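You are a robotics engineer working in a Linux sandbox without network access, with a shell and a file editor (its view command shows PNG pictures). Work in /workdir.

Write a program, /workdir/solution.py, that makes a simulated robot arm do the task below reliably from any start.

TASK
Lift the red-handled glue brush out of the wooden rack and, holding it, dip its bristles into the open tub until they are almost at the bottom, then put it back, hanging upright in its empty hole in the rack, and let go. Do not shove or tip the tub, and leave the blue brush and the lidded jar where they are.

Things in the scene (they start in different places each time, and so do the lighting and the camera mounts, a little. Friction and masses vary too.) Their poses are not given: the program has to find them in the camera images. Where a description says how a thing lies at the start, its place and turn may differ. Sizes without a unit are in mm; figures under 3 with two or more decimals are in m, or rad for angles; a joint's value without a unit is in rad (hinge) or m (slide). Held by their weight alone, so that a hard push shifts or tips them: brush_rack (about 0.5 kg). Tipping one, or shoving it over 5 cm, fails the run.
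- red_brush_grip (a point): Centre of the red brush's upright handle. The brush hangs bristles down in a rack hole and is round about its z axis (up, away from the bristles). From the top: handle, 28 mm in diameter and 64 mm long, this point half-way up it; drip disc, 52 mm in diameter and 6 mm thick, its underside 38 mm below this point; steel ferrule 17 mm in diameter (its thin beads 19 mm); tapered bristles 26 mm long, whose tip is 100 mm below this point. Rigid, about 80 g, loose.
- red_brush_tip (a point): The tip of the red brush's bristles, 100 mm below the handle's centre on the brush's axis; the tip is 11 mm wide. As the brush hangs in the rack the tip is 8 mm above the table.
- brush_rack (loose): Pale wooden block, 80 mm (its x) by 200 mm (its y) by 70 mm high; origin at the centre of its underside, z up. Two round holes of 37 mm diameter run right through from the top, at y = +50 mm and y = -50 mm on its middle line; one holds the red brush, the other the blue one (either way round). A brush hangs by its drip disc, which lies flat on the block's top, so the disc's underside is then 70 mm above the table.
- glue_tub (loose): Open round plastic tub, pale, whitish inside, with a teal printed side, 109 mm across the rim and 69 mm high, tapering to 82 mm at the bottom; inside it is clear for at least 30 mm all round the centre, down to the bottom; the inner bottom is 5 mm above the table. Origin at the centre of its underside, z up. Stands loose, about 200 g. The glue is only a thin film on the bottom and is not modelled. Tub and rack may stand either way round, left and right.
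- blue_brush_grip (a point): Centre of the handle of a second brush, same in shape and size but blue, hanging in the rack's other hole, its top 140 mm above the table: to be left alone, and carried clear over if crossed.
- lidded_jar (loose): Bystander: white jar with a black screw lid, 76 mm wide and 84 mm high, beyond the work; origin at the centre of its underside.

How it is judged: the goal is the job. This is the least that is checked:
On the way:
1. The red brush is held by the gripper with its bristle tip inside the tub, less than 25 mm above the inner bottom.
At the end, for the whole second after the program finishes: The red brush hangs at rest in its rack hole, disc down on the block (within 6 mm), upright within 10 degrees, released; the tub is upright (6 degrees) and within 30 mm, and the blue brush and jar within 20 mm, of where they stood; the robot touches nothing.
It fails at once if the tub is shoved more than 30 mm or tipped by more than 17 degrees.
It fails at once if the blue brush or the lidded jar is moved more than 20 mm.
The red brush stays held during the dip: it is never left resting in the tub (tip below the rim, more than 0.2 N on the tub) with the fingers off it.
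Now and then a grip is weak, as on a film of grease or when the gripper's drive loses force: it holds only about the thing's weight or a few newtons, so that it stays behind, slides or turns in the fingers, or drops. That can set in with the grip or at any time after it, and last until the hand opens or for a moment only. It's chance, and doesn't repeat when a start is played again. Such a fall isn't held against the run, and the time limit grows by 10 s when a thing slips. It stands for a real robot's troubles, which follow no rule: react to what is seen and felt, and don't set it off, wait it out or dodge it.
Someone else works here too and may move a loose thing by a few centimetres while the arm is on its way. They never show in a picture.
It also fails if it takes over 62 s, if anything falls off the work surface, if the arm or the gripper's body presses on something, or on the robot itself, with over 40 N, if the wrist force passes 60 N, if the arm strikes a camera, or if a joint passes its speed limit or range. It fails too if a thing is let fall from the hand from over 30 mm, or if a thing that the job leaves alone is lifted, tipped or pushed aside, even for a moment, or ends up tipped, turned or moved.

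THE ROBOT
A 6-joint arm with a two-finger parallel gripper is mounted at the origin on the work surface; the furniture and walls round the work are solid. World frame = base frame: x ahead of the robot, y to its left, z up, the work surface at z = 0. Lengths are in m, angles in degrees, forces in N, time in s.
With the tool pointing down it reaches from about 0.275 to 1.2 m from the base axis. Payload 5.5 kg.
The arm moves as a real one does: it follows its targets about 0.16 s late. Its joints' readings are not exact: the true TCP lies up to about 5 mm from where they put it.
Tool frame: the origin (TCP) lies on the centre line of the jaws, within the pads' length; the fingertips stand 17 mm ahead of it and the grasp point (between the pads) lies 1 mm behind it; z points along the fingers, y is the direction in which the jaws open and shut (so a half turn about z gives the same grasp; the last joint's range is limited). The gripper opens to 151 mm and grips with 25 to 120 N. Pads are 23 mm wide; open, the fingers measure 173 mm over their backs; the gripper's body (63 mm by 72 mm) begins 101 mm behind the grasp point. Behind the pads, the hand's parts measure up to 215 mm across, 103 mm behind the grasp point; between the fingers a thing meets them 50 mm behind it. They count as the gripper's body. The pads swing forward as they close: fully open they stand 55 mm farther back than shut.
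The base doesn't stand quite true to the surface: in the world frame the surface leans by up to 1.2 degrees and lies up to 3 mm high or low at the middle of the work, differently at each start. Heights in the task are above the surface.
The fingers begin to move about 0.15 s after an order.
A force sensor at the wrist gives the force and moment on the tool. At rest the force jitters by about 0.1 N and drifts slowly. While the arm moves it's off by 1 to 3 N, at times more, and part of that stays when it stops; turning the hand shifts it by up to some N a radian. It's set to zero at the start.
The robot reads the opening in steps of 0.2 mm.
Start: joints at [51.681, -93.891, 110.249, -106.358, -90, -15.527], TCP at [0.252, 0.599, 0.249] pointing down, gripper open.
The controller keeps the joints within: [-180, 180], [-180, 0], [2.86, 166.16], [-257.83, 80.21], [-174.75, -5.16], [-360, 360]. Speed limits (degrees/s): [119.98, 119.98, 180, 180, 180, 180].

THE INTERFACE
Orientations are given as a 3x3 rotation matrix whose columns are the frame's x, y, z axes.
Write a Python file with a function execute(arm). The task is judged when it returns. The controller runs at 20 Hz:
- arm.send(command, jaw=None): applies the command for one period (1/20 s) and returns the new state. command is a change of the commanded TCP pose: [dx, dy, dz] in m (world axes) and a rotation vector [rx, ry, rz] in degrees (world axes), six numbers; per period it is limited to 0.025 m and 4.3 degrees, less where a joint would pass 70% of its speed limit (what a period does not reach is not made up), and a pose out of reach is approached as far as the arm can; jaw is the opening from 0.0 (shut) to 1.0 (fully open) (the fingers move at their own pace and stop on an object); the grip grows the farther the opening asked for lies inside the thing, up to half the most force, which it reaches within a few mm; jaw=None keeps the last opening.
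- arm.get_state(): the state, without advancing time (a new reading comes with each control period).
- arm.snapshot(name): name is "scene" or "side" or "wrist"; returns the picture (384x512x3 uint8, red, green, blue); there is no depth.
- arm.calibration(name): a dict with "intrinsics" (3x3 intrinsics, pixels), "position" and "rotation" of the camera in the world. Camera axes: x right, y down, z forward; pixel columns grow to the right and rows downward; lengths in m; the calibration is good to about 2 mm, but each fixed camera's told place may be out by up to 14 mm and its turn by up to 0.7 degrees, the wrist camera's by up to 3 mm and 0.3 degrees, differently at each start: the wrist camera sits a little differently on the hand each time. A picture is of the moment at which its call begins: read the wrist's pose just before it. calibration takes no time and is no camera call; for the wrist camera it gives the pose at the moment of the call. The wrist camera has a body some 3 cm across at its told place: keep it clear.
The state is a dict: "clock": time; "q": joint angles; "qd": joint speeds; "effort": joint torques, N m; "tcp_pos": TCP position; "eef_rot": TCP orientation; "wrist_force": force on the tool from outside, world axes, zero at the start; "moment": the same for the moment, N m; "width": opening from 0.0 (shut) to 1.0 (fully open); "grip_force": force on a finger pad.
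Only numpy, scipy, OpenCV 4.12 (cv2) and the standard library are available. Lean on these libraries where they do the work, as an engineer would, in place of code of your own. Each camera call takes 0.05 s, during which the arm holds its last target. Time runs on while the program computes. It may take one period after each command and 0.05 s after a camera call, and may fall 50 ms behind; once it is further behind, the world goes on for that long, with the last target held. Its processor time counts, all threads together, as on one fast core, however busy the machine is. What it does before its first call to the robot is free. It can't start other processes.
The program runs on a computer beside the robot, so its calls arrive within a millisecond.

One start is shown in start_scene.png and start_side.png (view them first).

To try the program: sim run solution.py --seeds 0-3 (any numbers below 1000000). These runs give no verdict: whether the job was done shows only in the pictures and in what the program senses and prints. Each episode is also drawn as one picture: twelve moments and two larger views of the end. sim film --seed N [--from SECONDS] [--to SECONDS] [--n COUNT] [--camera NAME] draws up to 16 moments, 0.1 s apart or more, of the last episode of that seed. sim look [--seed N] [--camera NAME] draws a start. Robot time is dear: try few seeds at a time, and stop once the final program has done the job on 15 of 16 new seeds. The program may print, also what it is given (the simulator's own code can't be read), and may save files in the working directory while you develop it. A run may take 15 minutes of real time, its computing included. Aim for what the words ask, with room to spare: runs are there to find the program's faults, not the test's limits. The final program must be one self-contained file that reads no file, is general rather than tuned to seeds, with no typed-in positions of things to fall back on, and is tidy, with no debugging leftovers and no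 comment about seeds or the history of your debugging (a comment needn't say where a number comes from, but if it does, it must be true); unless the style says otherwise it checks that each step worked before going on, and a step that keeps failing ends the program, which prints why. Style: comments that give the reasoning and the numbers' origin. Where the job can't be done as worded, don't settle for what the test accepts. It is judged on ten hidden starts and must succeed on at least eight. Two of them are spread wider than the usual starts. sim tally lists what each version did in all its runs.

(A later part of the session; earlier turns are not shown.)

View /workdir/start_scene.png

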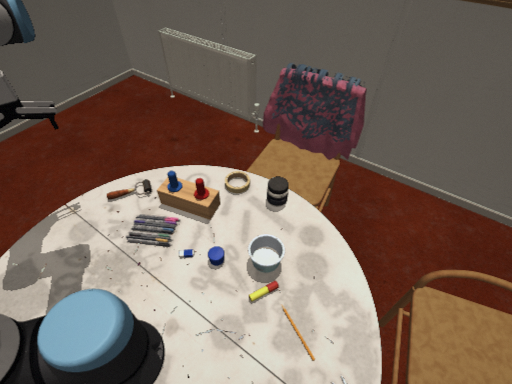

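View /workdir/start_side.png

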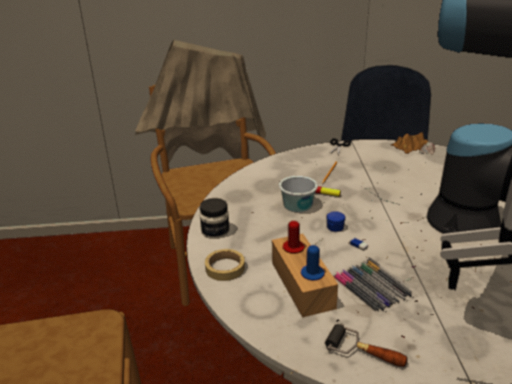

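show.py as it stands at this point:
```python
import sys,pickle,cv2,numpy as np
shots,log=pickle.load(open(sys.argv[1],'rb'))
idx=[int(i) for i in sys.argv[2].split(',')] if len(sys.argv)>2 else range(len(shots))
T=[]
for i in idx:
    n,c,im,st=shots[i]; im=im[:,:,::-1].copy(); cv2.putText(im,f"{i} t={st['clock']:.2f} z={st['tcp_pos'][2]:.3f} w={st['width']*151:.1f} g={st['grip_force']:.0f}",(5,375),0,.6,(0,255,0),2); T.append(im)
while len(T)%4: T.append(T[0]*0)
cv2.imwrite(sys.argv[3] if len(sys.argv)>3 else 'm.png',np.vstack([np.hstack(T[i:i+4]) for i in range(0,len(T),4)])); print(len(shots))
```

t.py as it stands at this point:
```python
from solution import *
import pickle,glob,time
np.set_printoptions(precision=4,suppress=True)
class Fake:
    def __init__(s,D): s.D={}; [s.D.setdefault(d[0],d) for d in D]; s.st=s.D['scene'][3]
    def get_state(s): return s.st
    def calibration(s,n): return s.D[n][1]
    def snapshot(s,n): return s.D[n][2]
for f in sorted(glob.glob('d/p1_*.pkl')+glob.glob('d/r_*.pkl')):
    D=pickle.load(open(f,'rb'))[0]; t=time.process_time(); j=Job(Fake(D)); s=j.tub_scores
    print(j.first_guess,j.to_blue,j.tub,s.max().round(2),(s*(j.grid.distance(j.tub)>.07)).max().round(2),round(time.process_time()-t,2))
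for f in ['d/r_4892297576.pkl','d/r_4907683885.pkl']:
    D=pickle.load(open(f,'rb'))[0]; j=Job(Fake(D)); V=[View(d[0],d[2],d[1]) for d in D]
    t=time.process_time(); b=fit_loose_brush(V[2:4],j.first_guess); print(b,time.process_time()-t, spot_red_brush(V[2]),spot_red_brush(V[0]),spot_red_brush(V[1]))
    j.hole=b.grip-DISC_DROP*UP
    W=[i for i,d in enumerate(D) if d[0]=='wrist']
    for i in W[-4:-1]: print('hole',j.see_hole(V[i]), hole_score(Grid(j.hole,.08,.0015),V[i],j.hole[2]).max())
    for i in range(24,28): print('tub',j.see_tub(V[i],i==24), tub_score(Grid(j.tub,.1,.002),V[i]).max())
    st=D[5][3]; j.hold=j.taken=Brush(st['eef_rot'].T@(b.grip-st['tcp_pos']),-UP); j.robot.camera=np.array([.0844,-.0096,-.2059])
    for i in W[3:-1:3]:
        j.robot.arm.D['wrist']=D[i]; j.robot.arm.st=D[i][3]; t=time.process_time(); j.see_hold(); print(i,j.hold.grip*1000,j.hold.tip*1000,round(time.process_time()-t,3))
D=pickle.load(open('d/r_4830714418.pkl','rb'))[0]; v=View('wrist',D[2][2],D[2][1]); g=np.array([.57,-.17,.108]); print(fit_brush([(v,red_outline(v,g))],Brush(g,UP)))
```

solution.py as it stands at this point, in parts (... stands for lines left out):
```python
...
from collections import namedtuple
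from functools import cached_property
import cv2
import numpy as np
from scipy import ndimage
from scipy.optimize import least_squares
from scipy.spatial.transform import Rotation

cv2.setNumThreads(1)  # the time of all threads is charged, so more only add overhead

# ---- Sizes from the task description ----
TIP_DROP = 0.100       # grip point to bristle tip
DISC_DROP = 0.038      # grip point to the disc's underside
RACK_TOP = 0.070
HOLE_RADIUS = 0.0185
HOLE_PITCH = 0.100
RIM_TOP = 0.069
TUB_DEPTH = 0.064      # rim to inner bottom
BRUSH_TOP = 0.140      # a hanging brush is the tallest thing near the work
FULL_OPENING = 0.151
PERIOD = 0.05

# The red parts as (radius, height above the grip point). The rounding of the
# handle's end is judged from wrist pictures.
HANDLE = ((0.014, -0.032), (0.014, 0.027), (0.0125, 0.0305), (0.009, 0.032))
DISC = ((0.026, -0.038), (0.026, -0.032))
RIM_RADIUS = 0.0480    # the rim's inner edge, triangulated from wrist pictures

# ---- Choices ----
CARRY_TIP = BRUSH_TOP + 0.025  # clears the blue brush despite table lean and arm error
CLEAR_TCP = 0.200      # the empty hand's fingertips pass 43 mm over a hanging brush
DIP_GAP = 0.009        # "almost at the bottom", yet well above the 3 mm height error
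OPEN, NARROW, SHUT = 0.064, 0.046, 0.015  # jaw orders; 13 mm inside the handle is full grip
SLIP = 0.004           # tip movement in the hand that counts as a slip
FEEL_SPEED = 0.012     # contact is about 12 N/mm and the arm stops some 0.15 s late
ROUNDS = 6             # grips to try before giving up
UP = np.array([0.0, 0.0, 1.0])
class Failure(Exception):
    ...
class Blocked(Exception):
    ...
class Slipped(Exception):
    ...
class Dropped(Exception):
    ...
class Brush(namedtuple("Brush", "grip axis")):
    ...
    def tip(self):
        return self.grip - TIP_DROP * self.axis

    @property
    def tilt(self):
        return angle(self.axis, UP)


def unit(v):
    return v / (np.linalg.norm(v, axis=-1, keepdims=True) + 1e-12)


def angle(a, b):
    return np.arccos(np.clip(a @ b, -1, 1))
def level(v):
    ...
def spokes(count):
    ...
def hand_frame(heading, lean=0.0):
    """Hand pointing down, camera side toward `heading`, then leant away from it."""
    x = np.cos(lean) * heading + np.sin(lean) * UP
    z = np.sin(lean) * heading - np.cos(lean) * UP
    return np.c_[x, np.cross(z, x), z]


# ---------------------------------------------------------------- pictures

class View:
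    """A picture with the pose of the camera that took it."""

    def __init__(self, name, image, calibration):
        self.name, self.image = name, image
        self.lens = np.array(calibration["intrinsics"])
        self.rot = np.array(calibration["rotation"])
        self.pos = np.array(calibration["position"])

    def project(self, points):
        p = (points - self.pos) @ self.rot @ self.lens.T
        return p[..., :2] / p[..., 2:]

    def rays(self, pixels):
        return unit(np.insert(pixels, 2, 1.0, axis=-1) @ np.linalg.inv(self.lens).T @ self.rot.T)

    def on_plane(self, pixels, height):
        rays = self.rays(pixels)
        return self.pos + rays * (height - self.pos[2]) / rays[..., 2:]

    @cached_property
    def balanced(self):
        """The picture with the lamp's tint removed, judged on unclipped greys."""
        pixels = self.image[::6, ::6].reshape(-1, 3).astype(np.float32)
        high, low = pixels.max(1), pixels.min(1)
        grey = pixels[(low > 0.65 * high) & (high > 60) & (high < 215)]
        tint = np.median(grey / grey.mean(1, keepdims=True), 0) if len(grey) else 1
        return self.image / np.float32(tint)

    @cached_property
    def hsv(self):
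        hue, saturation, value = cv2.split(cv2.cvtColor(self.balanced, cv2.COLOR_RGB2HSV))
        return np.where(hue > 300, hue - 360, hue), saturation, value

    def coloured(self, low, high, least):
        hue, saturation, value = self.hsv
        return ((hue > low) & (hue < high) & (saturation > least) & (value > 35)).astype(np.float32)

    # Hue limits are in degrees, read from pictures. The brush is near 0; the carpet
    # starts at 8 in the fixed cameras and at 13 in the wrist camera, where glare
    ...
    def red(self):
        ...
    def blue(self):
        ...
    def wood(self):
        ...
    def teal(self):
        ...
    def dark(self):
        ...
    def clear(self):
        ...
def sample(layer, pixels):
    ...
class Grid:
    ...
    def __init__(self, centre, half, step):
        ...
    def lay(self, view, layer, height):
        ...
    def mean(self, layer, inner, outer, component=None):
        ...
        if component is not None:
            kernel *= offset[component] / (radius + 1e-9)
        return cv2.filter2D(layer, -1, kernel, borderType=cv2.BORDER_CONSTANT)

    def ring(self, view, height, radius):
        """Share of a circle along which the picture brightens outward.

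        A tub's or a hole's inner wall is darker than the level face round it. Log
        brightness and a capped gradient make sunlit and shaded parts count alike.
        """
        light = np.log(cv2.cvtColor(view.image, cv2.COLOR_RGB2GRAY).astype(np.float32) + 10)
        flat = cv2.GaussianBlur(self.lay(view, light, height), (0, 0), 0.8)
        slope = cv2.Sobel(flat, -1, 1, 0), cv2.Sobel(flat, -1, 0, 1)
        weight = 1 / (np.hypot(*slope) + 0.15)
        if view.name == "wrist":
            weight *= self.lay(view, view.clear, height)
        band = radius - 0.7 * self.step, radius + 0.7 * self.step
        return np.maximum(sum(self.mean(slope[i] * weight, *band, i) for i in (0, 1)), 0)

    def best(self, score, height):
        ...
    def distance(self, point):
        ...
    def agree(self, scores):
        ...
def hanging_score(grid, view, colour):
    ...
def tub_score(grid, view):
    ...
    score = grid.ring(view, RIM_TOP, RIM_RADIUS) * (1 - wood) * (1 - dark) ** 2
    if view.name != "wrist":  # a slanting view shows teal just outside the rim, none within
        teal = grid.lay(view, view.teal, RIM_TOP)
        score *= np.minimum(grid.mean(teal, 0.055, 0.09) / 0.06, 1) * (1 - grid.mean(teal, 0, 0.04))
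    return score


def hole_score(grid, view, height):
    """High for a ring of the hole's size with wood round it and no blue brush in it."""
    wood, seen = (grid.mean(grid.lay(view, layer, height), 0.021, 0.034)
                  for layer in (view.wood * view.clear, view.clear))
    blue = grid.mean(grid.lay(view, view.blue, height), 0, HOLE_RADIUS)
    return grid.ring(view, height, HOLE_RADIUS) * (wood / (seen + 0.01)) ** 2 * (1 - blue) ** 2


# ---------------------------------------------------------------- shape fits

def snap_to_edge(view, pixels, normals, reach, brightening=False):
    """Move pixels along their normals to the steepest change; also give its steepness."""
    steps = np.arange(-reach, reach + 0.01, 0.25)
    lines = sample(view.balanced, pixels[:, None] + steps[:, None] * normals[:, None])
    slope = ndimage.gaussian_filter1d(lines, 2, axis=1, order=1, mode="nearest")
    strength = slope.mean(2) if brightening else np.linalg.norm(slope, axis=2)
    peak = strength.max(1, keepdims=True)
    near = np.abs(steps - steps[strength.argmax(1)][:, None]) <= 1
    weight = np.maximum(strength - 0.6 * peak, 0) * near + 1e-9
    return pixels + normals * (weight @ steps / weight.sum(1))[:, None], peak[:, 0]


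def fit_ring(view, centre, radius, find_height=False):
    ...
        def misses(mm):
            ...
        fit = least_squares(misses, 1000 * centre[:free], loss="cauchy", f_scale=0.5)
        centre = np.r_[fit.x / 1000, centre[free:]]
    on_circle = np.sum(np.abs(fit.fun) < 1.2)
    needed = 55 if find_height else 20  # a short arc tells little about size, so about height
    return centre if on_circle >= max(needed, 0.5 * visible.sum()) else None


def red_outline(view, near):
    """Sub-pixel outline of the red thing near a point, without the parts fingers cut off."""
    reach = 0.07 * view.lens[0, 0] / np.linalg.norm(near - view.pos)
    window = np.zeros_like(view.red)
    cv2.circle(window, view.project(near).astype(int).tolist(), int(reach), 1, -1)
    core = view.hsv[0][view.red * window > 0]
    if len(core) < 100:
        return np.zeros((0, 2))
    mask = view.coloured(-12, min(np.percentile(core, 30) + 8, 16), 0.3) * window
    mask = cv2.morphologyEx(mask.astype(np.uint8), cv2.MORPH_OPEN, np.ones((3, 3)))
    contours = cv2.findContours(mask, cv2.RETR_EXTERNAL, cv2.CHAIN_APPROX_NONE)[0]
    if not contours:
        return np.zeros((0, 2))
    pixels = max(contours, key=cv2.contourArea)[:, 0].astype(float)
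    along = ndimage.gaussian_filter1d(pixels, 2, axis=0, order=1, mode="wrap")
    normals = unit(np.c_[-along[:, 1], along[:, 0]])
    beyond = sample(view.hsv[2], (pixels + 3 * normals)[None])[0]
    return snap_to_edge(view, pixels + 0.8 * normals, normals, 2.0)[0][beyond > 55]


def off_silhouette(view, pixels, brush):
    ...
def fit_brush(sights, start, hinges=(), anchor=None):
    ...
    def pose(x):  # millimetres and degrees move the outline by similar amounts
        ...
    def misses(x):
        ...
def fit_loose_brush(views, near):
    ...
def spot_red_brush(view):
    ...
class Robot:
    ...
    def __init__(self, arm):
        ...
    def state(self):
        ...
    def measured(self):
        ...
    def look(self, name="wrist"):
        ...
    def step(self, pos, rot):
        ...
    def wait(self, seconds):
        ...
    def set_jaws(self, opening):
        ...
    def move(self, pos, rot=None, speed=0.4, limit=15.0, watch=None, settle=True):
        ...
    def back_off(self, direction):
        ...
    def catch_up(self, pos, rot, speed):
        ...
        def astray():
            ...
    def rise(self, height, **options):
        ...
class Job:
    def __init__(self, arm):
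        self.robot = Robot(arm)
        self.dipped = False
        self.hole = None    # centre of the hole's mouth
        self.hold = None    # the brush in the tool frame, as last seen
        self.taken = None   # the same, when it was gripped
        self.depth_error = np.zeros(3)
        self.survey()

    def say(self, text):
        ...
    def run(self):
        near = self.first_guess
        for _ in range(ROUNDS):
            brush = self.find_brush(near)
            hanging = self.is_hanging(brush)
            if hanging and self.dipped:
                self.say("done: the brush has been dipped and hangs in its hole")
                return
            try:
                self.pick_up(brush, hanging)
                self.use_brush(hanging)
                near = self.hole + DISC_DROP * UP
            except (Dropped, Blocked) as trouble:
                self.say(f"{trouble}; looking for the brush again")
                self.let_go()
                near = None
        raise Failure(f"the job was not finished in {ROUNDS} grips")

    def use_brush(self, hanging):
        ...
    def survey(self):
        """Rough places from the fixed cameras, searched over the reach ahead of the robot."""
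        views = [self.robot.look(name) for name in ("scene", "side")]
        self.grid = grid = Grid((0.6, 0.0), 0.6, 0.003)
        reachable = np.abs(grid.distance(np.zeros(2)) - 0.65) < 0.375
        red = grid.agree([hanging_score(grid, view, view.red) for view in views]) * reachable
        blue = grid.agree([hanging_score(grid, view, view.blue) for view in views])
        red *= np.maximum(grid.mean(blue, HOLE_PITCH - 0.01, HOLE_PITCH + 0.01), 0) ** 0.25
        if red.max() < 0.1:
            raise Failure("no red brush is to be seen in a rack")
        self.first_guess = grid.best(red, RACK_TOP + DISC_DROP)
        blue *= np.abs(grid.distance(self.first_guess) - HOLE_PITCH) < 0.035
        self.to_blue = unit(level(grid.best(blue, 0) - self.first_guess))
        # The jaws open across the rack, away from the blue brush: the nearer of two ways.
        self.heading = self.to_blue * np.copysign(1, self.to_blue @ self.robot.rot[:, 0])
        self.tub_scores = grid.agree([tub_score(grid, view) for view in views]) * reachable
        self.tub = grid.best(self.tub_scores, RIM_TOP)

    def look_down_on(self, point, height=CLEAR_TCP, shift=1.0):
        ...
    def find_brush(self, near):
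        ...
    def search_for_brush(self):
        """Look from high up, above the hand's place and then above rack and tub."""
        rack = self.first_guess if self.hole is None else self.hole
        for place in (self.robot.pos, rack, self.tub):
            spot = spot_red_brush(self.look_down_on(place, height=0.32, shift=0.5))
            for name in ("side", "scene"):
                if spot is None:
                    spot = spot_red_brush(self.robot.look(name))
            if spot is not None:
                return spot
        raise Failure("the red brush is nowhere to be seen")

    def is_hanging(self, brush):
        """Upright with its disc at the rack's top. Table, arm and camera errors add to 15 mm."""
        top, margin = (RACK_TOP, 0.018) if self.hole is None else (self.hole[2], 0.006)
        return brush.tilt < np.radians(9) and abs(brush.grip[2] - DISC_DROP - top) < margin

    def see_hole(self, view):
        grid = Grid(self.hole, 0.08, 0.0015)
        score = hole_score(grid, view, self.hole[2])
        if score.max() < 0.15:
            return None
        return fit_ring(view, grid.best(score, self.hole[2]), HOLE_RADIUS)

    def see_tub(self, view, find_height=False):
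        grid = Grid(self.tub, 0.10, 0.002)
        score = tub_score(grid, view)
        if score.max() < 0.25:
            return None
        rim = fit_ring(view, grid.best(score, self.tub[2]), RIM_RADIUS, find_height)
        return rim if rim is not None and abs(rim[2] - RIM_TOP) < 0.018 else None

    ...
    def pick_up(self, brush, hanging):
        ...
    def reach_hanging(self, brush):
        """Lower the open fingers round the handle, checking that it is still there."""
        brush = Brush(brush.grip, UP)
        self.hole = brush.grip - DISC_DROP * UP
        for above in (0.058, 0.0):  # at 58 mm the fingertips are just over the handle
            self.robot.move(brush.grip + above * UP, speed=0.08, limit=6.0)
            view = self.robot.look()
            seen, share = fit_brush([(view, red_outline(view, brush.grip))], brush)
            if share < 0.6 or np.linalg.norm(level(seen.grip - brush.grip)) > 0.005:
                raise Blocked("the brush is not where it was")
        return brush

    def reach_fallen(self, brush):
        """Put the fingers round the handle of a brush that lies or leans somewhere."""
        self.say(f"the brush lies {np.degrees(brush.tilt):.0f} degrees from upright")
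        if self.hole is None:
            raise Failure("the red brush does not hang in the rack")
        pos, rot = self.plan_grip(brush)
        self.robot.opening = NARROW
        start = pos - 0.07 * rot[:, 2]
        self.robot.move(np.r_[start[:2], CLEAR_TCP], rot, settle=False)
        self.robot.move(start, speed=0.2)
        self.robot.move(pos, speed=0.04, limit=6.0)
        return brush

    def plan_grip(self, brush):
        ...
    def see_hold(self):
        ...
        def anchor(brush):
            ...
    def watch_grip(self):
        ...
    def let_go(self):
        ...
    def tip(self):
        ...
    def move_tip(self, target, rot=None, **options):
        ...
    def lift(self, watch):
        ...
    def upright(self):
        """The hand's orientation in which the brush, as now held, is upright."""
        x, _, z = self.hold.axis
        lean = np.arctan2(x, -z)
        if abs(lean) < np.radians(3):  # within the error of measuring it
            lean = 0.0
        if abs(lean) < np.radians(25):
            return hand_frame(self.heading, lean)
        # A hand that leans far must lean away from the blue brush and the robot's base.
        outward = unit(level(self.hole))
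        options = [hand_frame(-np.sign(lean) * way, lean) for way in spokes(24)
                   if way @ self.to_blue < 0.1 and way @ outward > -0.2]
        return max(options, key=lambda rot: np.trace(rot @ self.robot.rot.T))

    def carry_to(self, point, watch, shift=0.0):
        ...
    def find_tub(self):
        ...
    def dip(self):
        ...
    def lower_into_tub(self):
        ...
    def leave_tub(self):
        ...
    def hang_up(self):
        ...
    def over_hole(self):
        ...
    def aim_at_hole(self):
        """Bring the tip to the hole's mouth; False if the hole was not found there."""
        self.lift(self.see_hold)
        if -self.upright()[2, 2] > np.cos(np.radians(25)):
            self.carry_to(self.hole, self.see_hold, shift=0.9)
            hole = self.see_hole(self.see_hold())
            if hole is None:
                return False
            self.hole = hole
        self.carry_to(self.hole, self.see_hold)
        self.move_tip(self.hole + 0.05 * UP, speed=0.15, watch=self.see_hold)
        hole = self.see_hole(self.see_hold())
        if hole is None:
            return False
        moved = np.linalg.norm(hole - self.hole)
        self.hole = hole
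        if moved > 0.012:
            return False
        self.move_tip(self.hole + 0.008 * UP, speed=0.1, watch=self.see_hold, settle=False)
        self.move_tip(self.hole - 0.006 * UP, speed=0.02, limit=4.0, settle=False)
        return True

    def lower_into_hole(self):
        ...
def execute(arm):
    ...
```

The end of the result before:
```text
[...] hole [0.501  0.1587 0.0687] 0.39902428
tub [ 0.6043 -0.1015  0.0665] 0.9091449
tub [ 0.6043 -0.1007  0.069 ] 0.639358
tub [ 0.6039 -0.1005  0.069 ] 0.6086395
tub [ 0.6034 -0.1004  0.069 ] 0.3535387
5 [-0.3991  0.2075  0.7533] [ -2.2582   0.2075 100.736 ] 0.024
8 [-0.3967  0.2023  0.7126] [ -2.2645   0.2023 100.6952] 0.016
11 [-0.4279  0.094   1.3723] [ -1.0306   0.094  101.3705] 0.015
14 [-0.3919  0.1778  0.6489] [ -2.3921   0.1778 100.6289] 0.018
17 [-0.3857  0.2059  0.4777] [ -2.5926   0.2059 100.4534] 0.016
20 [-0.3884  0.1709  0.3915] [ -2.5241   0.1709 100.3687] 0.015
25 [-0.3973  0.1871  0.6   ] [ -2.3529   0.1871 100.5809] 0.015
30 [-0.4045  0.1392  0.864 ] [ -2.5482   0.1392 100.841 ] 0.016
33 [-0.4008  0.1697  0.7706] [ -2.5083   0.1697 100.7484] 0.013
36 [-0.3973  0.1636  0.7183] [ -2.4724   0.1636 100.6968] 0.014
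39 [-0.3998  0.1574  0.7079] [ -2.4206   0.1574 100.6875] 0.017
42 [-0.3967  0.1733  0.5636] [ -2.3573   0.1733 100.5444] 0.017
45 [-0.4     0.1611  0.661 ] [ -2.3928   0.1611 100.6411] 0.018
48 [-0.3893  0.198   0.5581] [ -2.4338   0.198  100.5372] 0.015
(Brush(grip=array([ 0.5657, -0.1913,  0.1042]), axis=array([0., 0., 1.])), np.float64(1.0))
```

```bash
cd /workdir; python3 - <<'E'
s=open('solution.py').read()
s=s.replace("HANDLE = ((0.014, -0.032), (0.014, 0.027), (0.0125, 0.0305), (0.009, 0.032))","HANDLE = ((0.014, -0.032), (0.014, 0.026), (0.0122, 0.0302), (0.008, 0.032))")
s=s.replace("RIM_RADIUS = 0.0480    # the rim's inner edge, triangulated from wrist pictures","RIM_RADIUS = 0.0483    # the rim's inner edge, triangulated from wrist pictures\nEDGE_BIAS = 0.35       # pixels by which the brush's outline measures too small")
s=s.replace("    return snap_to_edge(view, pixels + 0.8 * normals, normals, 2.0)[0][beyond > 55]","    edges, _ = snap_to_edge(view, pixels + 0.8 * normals, normals, 2.0)\n    return (edges + EDGE_BIAS * normals)[beyond > 55]")
open('solution.py','w').write(s)
E
cat > feel.py <<'E'

_low=Job.lower_into_tub
def _feel(self):
    _low(self); z0=self.robot.measured()[0][2]
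    try: self.robot.move(self.robot.pos-0.025*UP,speed=0.01,limit=2.0)
    except Blocked: pass
    print('TRUE GAP mm',round(1000*(z0-self.robot.measured()[0][2]),1),'tub',self.tub,'hole',self.hole,'hold',self.hold,self.depth_error)
Job.lower_into_tub=_feel
E
cat solution.py feel.py rec.py > t_feel.py; sim run t_feel.py --seeds 1,3,4,5
```

```text
seed 1: stopped at 39.36 s: the program stopped with an error, or used up its computing time (39.36 s, 0.16 s of it while the program computed)
  peaks (forces smoothed over 0.04 s; joint_speed as a share of its limit): {'wrist_N': 12.28, 'joint_speed': 0.42}
  printed:
    Traceback (most recent call last):
      File "/workdir/t_feel.py", line 885, in execute
        _p.dump((r.shots,r.log),open(name,'wb'))
        ~~~~~~~^^^^^^^^^^^^^^^^^^^^^^^^^^^^^^^^^
    OSError: [Errno 27] File too large
      6.9 s  gripped the brush with 60 N
      7.0 s  the grip has lost its force; hanging it up for a fresh grip
      9.1 s  hung the brush up
     13.5 s  gripped the brush with 60 N
     21.7 s  the tip is 9 mm above the tub's bottom
    TRUE GAP mm 7.0 tub [0.5338 0.2719 0.067 ] hole [ 0.5634 -0.1912  0.0701] hold Brush(grip=array([ 0.0002, -0.003 ,  0.0004]), axis=array([ 0.0207,  0.0007, -0.9998])) [ 0.0004 -0.     -0.0009]
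    stopping: the brush could not be put into its hole
    /workdir/d/r_5562807912.pkl
seed 3: stopped at 27.64 s: the program stopped with an error, or used up its computing time (27.64 s, 0.14 s of it while the program computed)
  peaks (forces smoothed over 0.04 s; joint_speed as a share of its limit): {'wrist_N': 15.82, 'joint_speed': 0.47}
  printed:
    Traceback (most recent call last):
      File "/workdir/t_feel.py", line 885, in execute
        _p.dump((r.shots,r.log),open(name,'wb'))
        ~~~~~~~^^^^^^^^^^^^^^^^^^^^^^^^^^^^^^^^^
    OSError: [Errno 27] File too large
      6.6 s  gripped the brush with 60 N
     14.1 s  the tip is 9 mm above the tub's bottom
    TRUE GAP mm 7.0 tub [0.5208 0.2197 0.0645] hole [ 0.4686 -0.0354  0.0654] hold Brush(grip=array([ 0.    , -0.0002,  0.0004]), axis=array([ 0.0144,  0.0012, -0.9999])) [ 0.0004 -0.     -0.0009]
     26.0 s  hung the brush up
     27.6 s  done: the brush has been dipped and hangs in its hole
    /workdir/d/r_5489399822.pkl
seed 4: stopped at 27.51 s: the program stopped with an error, or used up its computing time (27.51 s, 0.16 s of it while the program computed)
  peaks (forces smoothed over 0.04 s; joint_speed as a share of its limit): {'wrist_N': 13.74, 'joint_speed': 0.42}
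  printed:
    Traceback (most recent call last):
      File "/workdir/t_feel.py", line 885, in execute
        _p.dump((r.shots,r.log),open(name,'wb'))
        ~~~~~~~^^^^^^^^^^^^^^^^^^^^^^^^^^^^^^^^^
    OSError: [Errno 27] File too large
      6.3 s  gripped the brush with 60 N
     14.5 s  the tip is 9 mm above the tub's bottom
    TRUE GAP mm 7.3 tub [ 0.4743 -0.2207  0.0681] hole [0.5173 0.0928 0.0693] hold Brush(grip=array([ 0.0001, -0.0006,  0.0003]), axis=array([ 0.0132,  0.0011, -0.9999])) [-0.0001  0.      0.0002]
     25.9 s  hung the brush up
     27.5 s  done: the brush has been dipped and hangs in its hole
    /workdir/d/r_5510236673.pkl
seed 5: stopped at 28.38 s: the program stopped with an error, or used up its computing time (28.38 s, 0.18 s of it while the program computed)
  peaks (forces smoothed over 0.04 s; joint_speed as a share of its limit): {'wrist_N': 14.8, 'joint_speed': 0.44}
  printed:
    Traceback (most recent call last):
      File "/workdir/t_feel.py", line 885, in execute
        _p.dump((r.shots,r.log),open(name,'wb'))
        ~~~~~~~^^^^^^^^^^^^^^^^^^^^^^^^^^^^^^^^^
    OSError: [Errno 27] File too large
      7.1 s  gripped the brush with 61 N
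     14.6 s  the tip is 9 mm above the tub's bottom
    TRUE GAP mm 7.5 tub [0.4524 0.1213 0.0666] hole [ 0.5807 -0.1691  0.0639] hold Brush(grip=array([-0.0003,  0.0003,  0.0004]), axis=array([ 0.0097,  0.001 , -1.    ])) [ 0.0005 -0.0001 -0.0013]
     26.7 s  hung the brush up
     28.4 s  done: the brush has been dipped and hangs in its hole
    /workdir/d/r_5509695091.pkl
seed 1 drawn, picture: /workdir/pics/film_14_1.png
seed 3 drawn, picture: /workdir/pics/film_14_3.png
seed 4 drawn, picture: /workdir/pics/film_14_4.png
seed 5 drawn, picture: /workdir/pics/film_14_5.png
4 run
```

```bash
cd /workdir; ls -la d/r_55*; rm d/r_55* d/r_5489*; python3 - <<'E'
s=open('rec.py').read()
s=s.replace("_p.dump((r.shots,r.log)","_p.dump(([(n,c,cv2.imencode('.png',im,[cv2.IMWRITE_PNG_COMPRESSION,1])[1] if np.abs(st['qd']).max()<2 and i<250 else cv2.imencode('.jpg',im,[cv2.IMWRITE_JPEG_QUALITY,95,cv2.IMWRITE_JPEG_SAMPLING_FACTOR,cv2.IMWRITE_JPEG_SAMPLING_FACTOR_444])[1],st) for i,(n,c,im,st) in enumerate(r.shots)],r.log)")
open('rec.py','w').write(s)
open('ld.py','w').write('''import pickle,cv2
def load(f):
    shots,log=pickle.load(open(f,'rb'))
    return [(n,c,im if im.ndim==3 else cv2.imdecode(im,1),st) for n,c,im,st in shots],log
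''')
s=open('show.py').read()
s=s.replace("shots,log=pickle.load(open(sys.argv[1],'rb'))","from ld import load\nshots,log=load(sys.argv[1])")
s=s.replace("idx=[int(i) for i in sys.argv[2].split(',')] if len(sys.argv)>2 else range(len(shots))","ts=np.array([s[3]['clock'] for s in shots]); idx=[int(np.argmin(abs(ts-float(i)))) for i in sys.argv[2].split(',')]")
open('show.py','w').write(s)
E
sim film --seed 1 --from 24 --to 39 --n 8 --camera wrist
```

```text
-rw-r--r-- 1 agent agent 67108864 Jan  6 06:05 d/r_5509695091.pkl
-rw-r--r-- 1 agent agent 67108864 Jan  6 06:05 d/r_5510236673.pkl
-rw-r--r-- 1 agent agent 67108864 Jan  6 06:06 d/r_5562807912.pkl
picture: /workdir/pics/part_0_1.png
```

View /workdir/pics/part_0_1.png

View /workdir/pics/film_14_1.png

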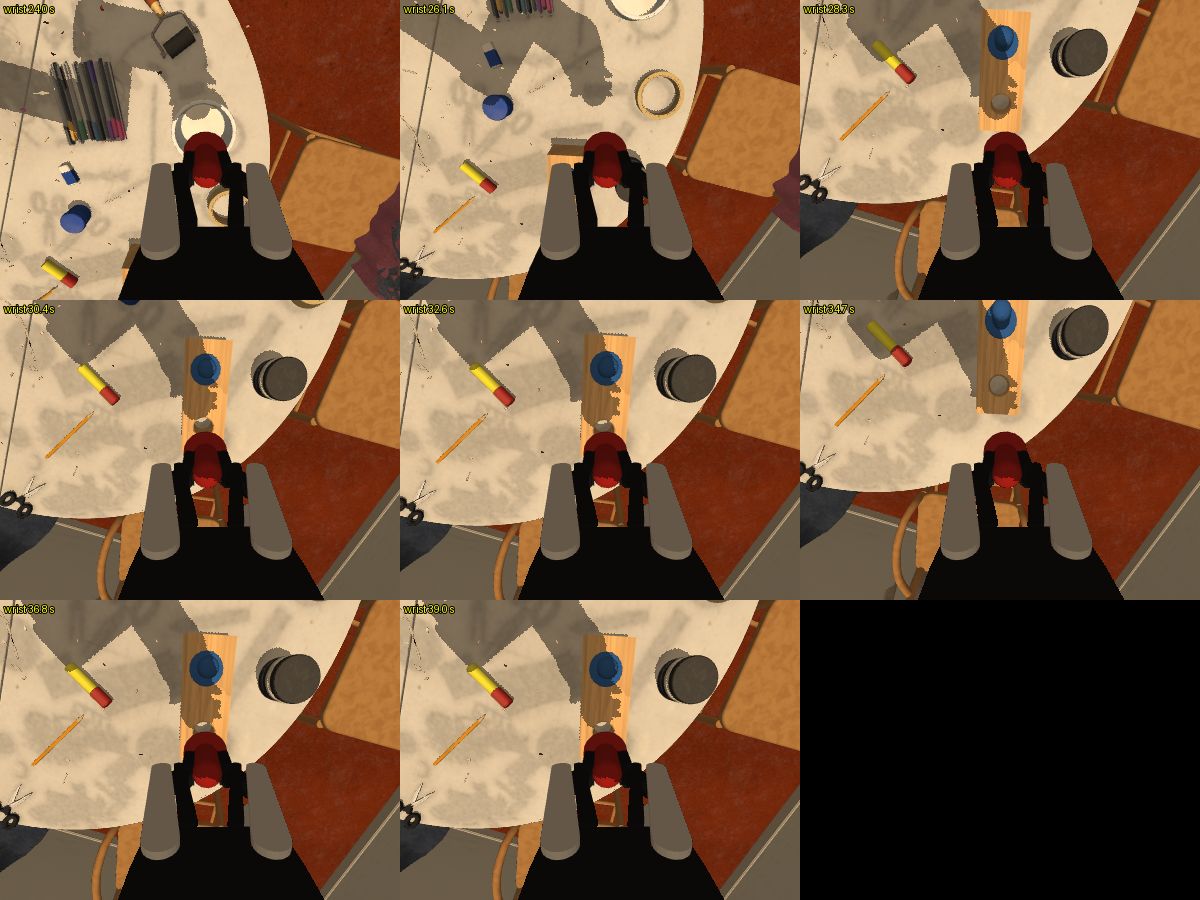

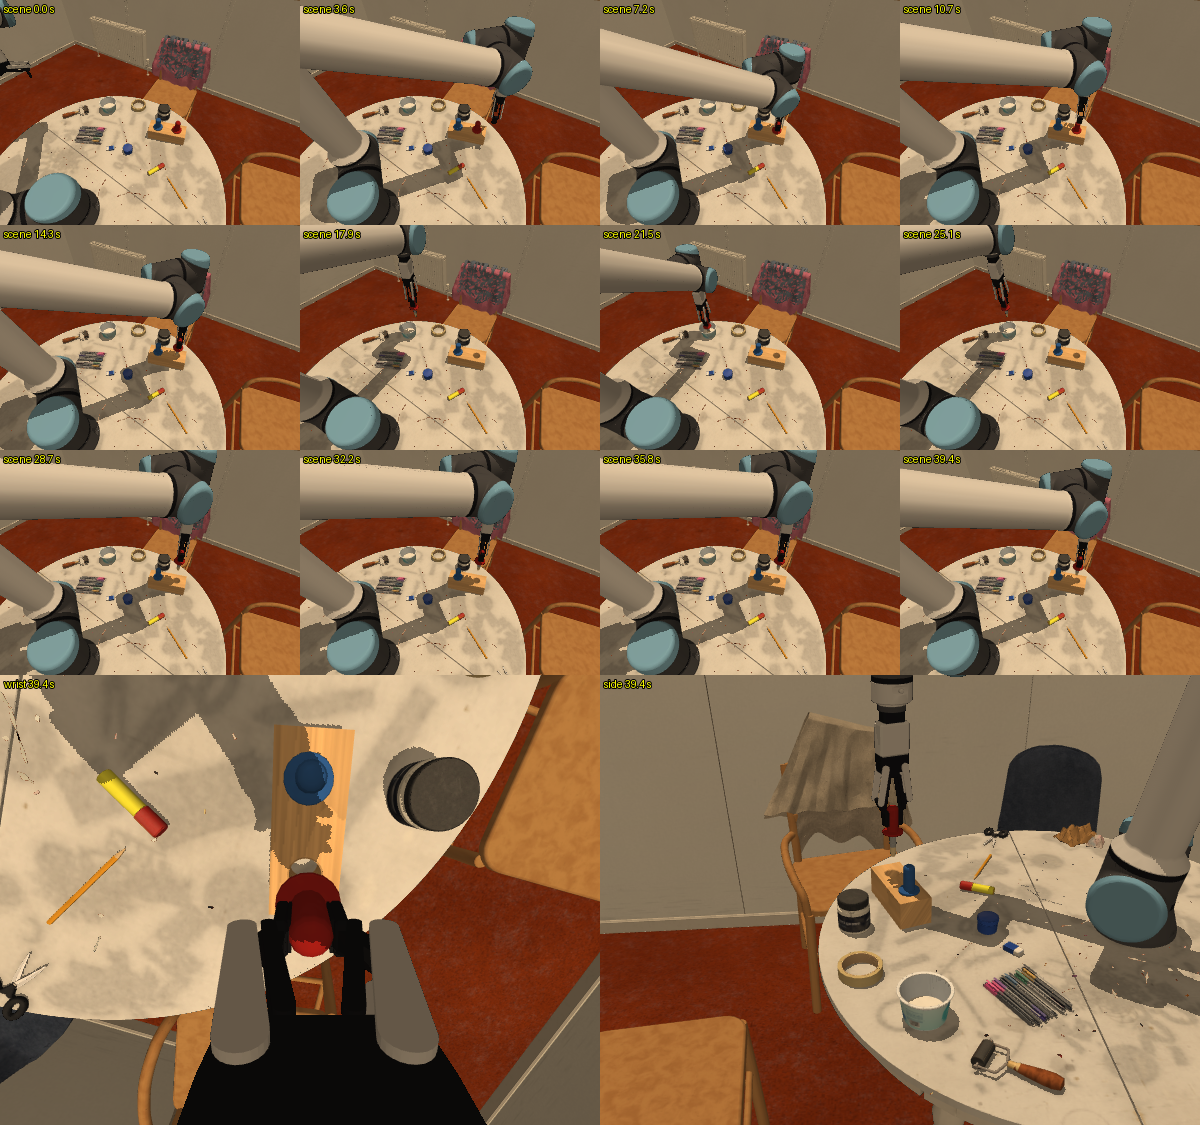

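```bash
cd /workdir; python3 - <<'E'
import re
s=open('solution.py').read()
def rep(a,b,n=1):
    global s
    assert a in s,a
    s=s.replace(a,b)
def cut(a,b,new):
    global s
    i=s.index(a); j=s.index(b,i); s=s[:i]+new+s[j:]
rep("RACK_TOP = 0.070\n","RACK_TOP = 0.070\nRACK_HALF = np.array([0.100, 0.040])  # half the block's length and width\n")
rep("TUB_DEPTH = 0.064      # rim to inner bottom\n","")
rep("EDGE_BIAS =","TUB_DEPTH = 0.062      # from that edge to the inner bottom, measured by touching it\nEDGE_BIAS =")
rep('''def unit(v):''','''class Rack(namedtuple("Rack", "hole to_blue")):
    """The rack's pose: the mouth of the red brush's hole, and the way to the other hole."""

    @property
    def centre(self):
        return self.hole + HOLE_PITCH / 2 * self.to_blue

    @property
    def axes(self):
        return np.array([self.to_blue, np.cross(UP, self.to_blue)])

    def turned(self, degrees, centre):
        to_blue = Rotation.from_euler("z", degrees, degrees=True).apply(self.to_blue)
        return Rack(centre - HOLE_PITCH / 2 * to_blue, to_blue)

    def corners(self):
        top = self.centre + ([[1, 1], [-1, 1], [-1, -1], [1, -1]] * RACK_HALF) @ self.axes
        return np.vstack([top, top - RACK_TOP * UP])


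def unit(v):''')
cut("def hole_score","# ------","")
rep("A tub's or a hole's inner wall is darker than the level face round it. Log","The tub's inner wall is darker than the level rim round it. Log")
cut("def snap_to_edge","def red_outline",'''def snap_to_edge(layer, pixels, normals, reach):
    """Move pixels along their normals to the steepest change; also give its steepness.

    In a colour picture any change counts, in a single layer only a rise.
    """
    steps = np.arange(-reach, reach + 0.01, 0.25)
    lines = sample(layer, pixels[:, None] + steps[:, None] * normals[:, None])
    slope = ndimage.gaussian_filter1d(lines, 2, axis=1, order=1, mode="nearest")
    strength = np.linalg.norm(slope, axis=2) if layer.ndim == 3 else slope
    peak = strength.max(1, keepdims=True)
    near = np.abs(steps - steps[strength.argmax(1)][:, None]) <= 1
    weight = np.maximum(strength - 0.6 * peak, 0) * near + 1e-9
    return pixels + normals * (weight @ steps / weight.sum(1))[:, None], peak[:, 0]


def fit_rim(view, centre, find_height):
    """Refine the centre of the tub's rim; None unless enough of it is in the picture."""
    outward = spokes(90)
    free = 3 if find_height else 2
    for reach in (3.0, 1.5):
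        pixels = view.project(centre + RIM_RADIUS * outward)
        normals = unit(view.project(centre + 1.05 * RIM_RADIUS * outward) - pixels)
        edges, strength = snap_to_edge(view.grey, pixels, normals, reach)
        visible = sample(view.clear, pixels[None])[0] > 0.99
        edges = edges[visible & (strength > 0.3)]
        if len(edges) < 20:
            return None

        def misses(mm):
            trial = np.r_[mm / 1000, centre[free:]]
            radii = np.linalg.norm(view.on_plane(edges, trial[2]) - trial, axis=1)
            return 1000 * (radii - RIM_RADIUS)

        fit = least_squares(misses, 1000 * centre[:free], loss="cauchy", f_scale=0.5)
        centre = np.r_[fit.x / 1000, centre[free:]]
    on_circle = np.sum(np.abs(fit.fun) < 1.2)
    needed = 55 if find_height else 20  # a short arc tells little about size, so about height
    return centre if on_circle >= max(needed, 0.5 * visible.sum()) else None


def search_rack(view, last):
    """The pose near the last one at which the borders of the block's top and foot are wood."""
    grid = Grid(last.centre, 0.20, 0.003)
    votes = (2 * view.wood - 1) * view.clear  # for, against, or hidden
    votes = sum(grid.lay(view, votes, last.hole[2] - drop) for drop in (0, RACK_TOP))
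    offsets = Grid((0, 0), 0.111, grid.step).xy
    too_far = grid.distance(last.centre) > 0.085
    options = []
    for degrees in range(-25, 26, 5):
        axes = last.turned(degrees, last.centre).axes[:, :2]
        inset = (RACK_HALF - np.abs(offsets @ axes.T)).min(-1)
        border = ((inset > 0) & (inset < 0.006)).astype(np.float32)
        score = cv2.filter2D(votes, -1, border / border.sum()) - 9 * too_far
        options.append((score.max(), last.turned(degrees, grid.best(score, last.hole[2]))))
    return max(options, key=lambda option: option[0])[1]


def fit_rack(view, last):
    """The rack's pose from its outline, or None.

    The hole itself is a poor mark: the brush hides it, and it looks dark or bright
    as the light falls. Wood against table is a change of colour, in shadow as well.
    """
    rack = search_rack(view, last)
    red, _, blue = cv2.split(np.log(view.balanced + 8))
    not_wood = -np.clip(red - blue, 0.05, 0.5)
    for reach in (6.0, 3.0, 2.0):
        corners = view.project(rack.corners())
        first = cv2.convexHull(corners.astype(np.float32), returnPoints=False)[:, 0]
        second = np.roll(first, -1)
        # Every 3 pixels along the outline, note which two corners the point lies between.
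        counts = (np.linalg.norm(corners[second] - corners[first], axis=1) / 3).astype(int)
        shares = np.concatenate([(np.arange(n) + 0.5) / max(n, 1) for n in counts])[:, None]
        first, second = np.repeat(first, counts), np.repeat(second, counts)
        along = corners[second] - corners[first]
        pixels, normals = corners[first] + shares * along, unit(along[:, ::-1] * [1, -1])
        edges, strength = snap_to_edge(not_wood, pixels, normals, reach)
        visible = sample(view.clear, pixels[None])[0] > 0.99
        keep = visible & (strength > 0.008)
        if keep.sum() < 20:
            return None

        def moved(x):
            return rack.turned(x[2], rack.centre + np.r_[x[:2], 0] / 1000)

        def misses(x):
            corners = view.project(moved(x).corners())
            along = unit(corners[second] - corners[first])
            return np.sum((edges - corners[first]) * along[:, ::-1] * [1, -1], axis=1)[keep]

        fit = least_squares(misses, np.zeros(3), loss="cauchy", f_scale=0.7)
        rack = moved(fit.x)
    # Edges in two directions must agree, or the block could slide along the one seen.
    agreeing = normals[keep][np.abs(fit.fun) < 1.5]
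    pinned = np.linalg.eigvalsh(agreeing.T @ agreeing)[0] > 5
    return rack if pinned and len(agreeing) > 0.55 * visible.sum() else None


''')
rep("snap_to_edge(view, pixels + 0.8","snap_to_edge(view.balanced, pixels + 0.8")
rep('''    @cached_property
    def hsv(self):''','''    @cached_property
    def grey(self):
        return cv2.cvtColor(self.balanced, cv2.COLOR_RGB2GRAY)

    @cached_property
    def hsv(self):''')
rep("light = np.log(cv2.cvtColor(view.image, cv2.COLOR_RGB2GRAY).astype(np.float32) + 10)\n        flat = cv2.GaussianBlur(self.lay(view, light, height), (0, 0), 0.8)","flat = cv2.GaussianBlur(self.lay(view, np.log(view.grey + 10), height), (0, 0), 0.8)")
rep("fit_ring(view, grid.best(score, self.tub[2]), RIM_RADIUS, find_height)","fit_rim(view, grid.best(score, self.tub[2]), find_height)")
cut("    def see_hole","    def see_tub",'''    def see_rack(self, view):
        """Update the rack's pose; give how far its hole moved, or None if it was not seen."""
        rack = fit_rack(view, self.rack)
        if rack is None:
            return None
        moved = np.linalg.norm(rack.hole - self.rack.hole)
        self.rack = rack
        return moved

''')
rep("        self.hole = None    # centre of the hole's mouth\n","        self.top_known = False  # whether the wrist camera has measured the rack's height\n")
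rep("near = self.first_guess\n","near = self.rack.hole + DISC_DROP * UP\n")
rep("self.first_guess = grid.best(red, RACK_TOP + DISC_DROP)","hole = grid.best(red, RACK_TOP)")
rep("grid.distance(self.first_guess)","grid.distance(hole)")
rep("self.to_blue = unit(level(grid.best(blue, 0) - self.first_guess))","to_blue = unit(grid.best(blue, RACK_TOP) - hole)\n        self.rack = Rack(hole, to_blue)")
rep("self.heading = self.to_blue * np.copysign(1, self.to_blue @","self.heading = to_blue * np.copysign(1, to_blue @")
rep("        rack = self.first_guess if self.hole is None else self.hole\n        for place in (self.robot.pos, rack, self.tub):","        for place in (self.robot.pos, self.rack.hole, self.tub):")
cut("        top, margin =","    def see_rack",'''        high = brush.grip[2] - DISC_DROP - self.rack.hole[2]
        return brush.tilt < np.radians(9) and abs(high) < (0.006 if self.top_known else 0.018)

''')
rep("        self.hole = brush.grip - DISC_DROP * UP\n","        self.rack = self.rack._replace(hole=brush.grip - DISC_DROP * UP)\n        self.top_known = True\n")
rep('''                raise Blocked("the brush is not where it was")
''','''                raise Blocked("the brush is not where it was")
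            if above:
                self.see_rack(view)
''')
rep("if self.hole is None:","if not self.top_known:")
cut("        if -self.upright()[2, 2]","        self.move_tip(self.hole + 0.008",'''        if -self.upright()[2, 2] > np.cos(np.radians(25)):
            self.carry_to(self.hole, self.see_hold, shift=0.9)
            if self.see_rack(self.see_hold()) is None:
                return False
        self.carry_to(self.hole, self.see_hold)
        self.move_tip(self.hole + 0.04 * UP, speed=0.15, watch=self.see_hold)
        moved = self.see_rack(self.see_hold())
        if moved is None or moved > 0.012:
            return False
''')
s=s.replace("self.hole","self.rack.hole").replace("way @ self.to_blue","way @ self.rack.to_blue").replace("return self.rack.hole + HOLE_PITCH / 2","return self.hole + HOLE_PITCH / 2")
open('solution.py','w').write(s)
E
cat > t.py <<'E'
from solution import *
import pickle,glob,time
np.set_printoptions(precision=4,suppress=True)
for f,h,tb in [('d/r_4892297576.pkl',[.505,.077,.073],[-.38,-.92,0]),('d/r_4907683885.pkl',[.5015,.156,.071],[.29,.957,0])]:
    D=pickle.load(open(f,'rb'))[0]; W=[i for i,d in enumerate(D) if d[0]=='wrist']
    for i in W[:4]+W[10:20:4]+W[-4:]:
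        v=View(D[i][0],D[i][2],D[i][1]); t=time.process_time(); r=fit_rack(v,Rack(np.array(h)+np.r_[np.random.uniform(-.04,.04,2),0],unit(np.array(tb)))); print(i,r,round(time.process_time()-t,3))
D=pickle.load(open('d/r_4830714418.pkl','rb'))[0]; v=View('wrist',D[2][2],D[2][1]); print(fit_rack(v,Rack(np.array([.57,-.18,.07]),unit(np.array([-.36,.93,0])))))
F=[pickle.load(open(f,'rb'))[0] for f in sorted(glob.glob('d/p1_*.pkl'))]
for i,k,h,tb in [(3,6,[.466,-.035,.0654],[.12,-.99,0]),(4,2,[.516,.09,.069],[.26,.96,0]),(4,5,[.516,.09,.069],[.26,.96,0]),(5,6,[.58,-.169,.064],[-.18,-.98,0]),(0,6,[.564,-.19,.07],[-.36,.93,0])]:
    v=View('wrist',F[i][k][2],F[i][k][1]); print(i,fit_rack(v,Rack(np.array(h),unit(np.array(tb)))))
E
python3 t.py
```

```text
2 Rack(hole=array([0.5024, 0.0759, 0.073 ]), to_blue=array([-0.3353, -0.9421,  0.    ])) 0.095
3 Rack(hole=array([0.5022, 0.0756, 0.073 ]), to_blue=array([-0.3317, -0.9434,  0.    ])) 0.08
4 Rack(hole=array([0.5022, 0.0757, 0.073 ]), to_blue=array([-0.3359, -0.9419,  0.    ])) 0.087
5 Rack(hole=array([0.5022, 0.0757, 0.073 ]), to_blue=array([-0.3361, -0.9418,  0.    ])) 0.085
12 Rack(hole=array([0.5021, 0.0757, 0.073 ]), to_blue=array([-0.3346, -0.9424,  0.    ])) 0.085
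16 Rack(hole=array([0.5019, 0.0756, 0.073 ]), to_blue=array([-0.3361, -0.9418,  0.    ])) 0.082
20 Rack(hole=array([0.5018, 0.0755, 0.073 ]), to_blue=array([-0.3351, -0.9422,  0.    ])) 0.081
45 Rack(hole=array([0.5022, 0.0758, 0.073 ]), to_blue=array([-0.3348, -0.9423,  0.    ])) 0.08
46 Rack(hole=array([0.5019, 0.0754, 0.073 ]), to_blue=array([-0.3347, -0.9423,  0.    ])) 0.078
47 Rack(hole=array([0.5021, 0.0756, 0.073 ]), to_blue=array([-0.335 , -0.9422,  0.    ])) 0.086
48 Rack(hole=array([0.5022, 0.0755, 0.073 ]), to_blue=array([-0.331 , -0.9436,  0.    ])) 0.078
2 Rack(hole=array([0.5011, 0.1562, 0.071 ]), to_blue=array([0.2887, 0.9574, 0.    ])) 0.071
3 Rack(hole=array([0.5012, 0.1583, 0.071 ]), to_blue=array([0.2883, 0.9575, 0.    ])) 0.068
4 None 0.101
5 Rack(hole=array([0.5009, 0.1586, 0.071 ]), to_blue=array([0.2872, 0.9579, 0.    ])) 0.079
12 Rack(hole=array([0.5011, 0.1585, 0.071 ]), to_blue=array([0.2877, 0.9577, 0.    ])) 0.078
16 Rack(hole=array([0.5012, 0.1583, 0.071 ]), to_blue=array([0.2883, 0.9575, 0.    ])) 0.079
20 Rack(hole=array([0.5014, 0.1581, 0.071 ]), to_blue=array([0.288 , 0.9576, 0.    ])) 0.073
46 Rack(hole=array([0.5014, 0.1563, 0.071 ]), to_blue=array([0.2881, 0.9576, 0.    ])) 0.074
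47 Rack(hole=array([0.5016, 0.158 , 0.071 ]), to_blue=array([0.2879, 0.9577, 0.    ])) 0.071
48 Rack(hole=array([0.5012, 0.1583, 0.071 ]), to_blue=array([0.2883, 0.9575, 0.    ])) 0.072
49 Rack(hole=array([0.5013, 0.1582, 0.071 ]), to_blue=array([0.2879, 0.9577, 0.    ])) 0.078
Rack(hole=array([ 0.5635, -0.1905,  0.07  ]), to_blue=array([-0.3064,  0.9519,  0.    ]))
3 Rack(hole=array([ 0.4718, -0.0341,  0.0654]), to_blue=array([ 0.0516, -0.9987,  0.    ]))
4 Rack(hole=array([0.5148, 0.0904, 0.069 ]), to_blue=array([0.2933, 0.956 , 0.    ]))
4 Rack(hole=array([0.5145, 0.0906, 0.069 ]), to_blue=array([0.2932, 0.956 , 0.    ]))
5 Rack(hole=array([ 0.5784, -0.1697,  0.064 ]), to_blue=array([-0.1587, -0.9873,  0.    ]))
0 Rack(hole=array([ 0.5591, -0.1914,  0.07  ]), to_blue=array([-0.2829,  0.9592,  0.    ]))
```

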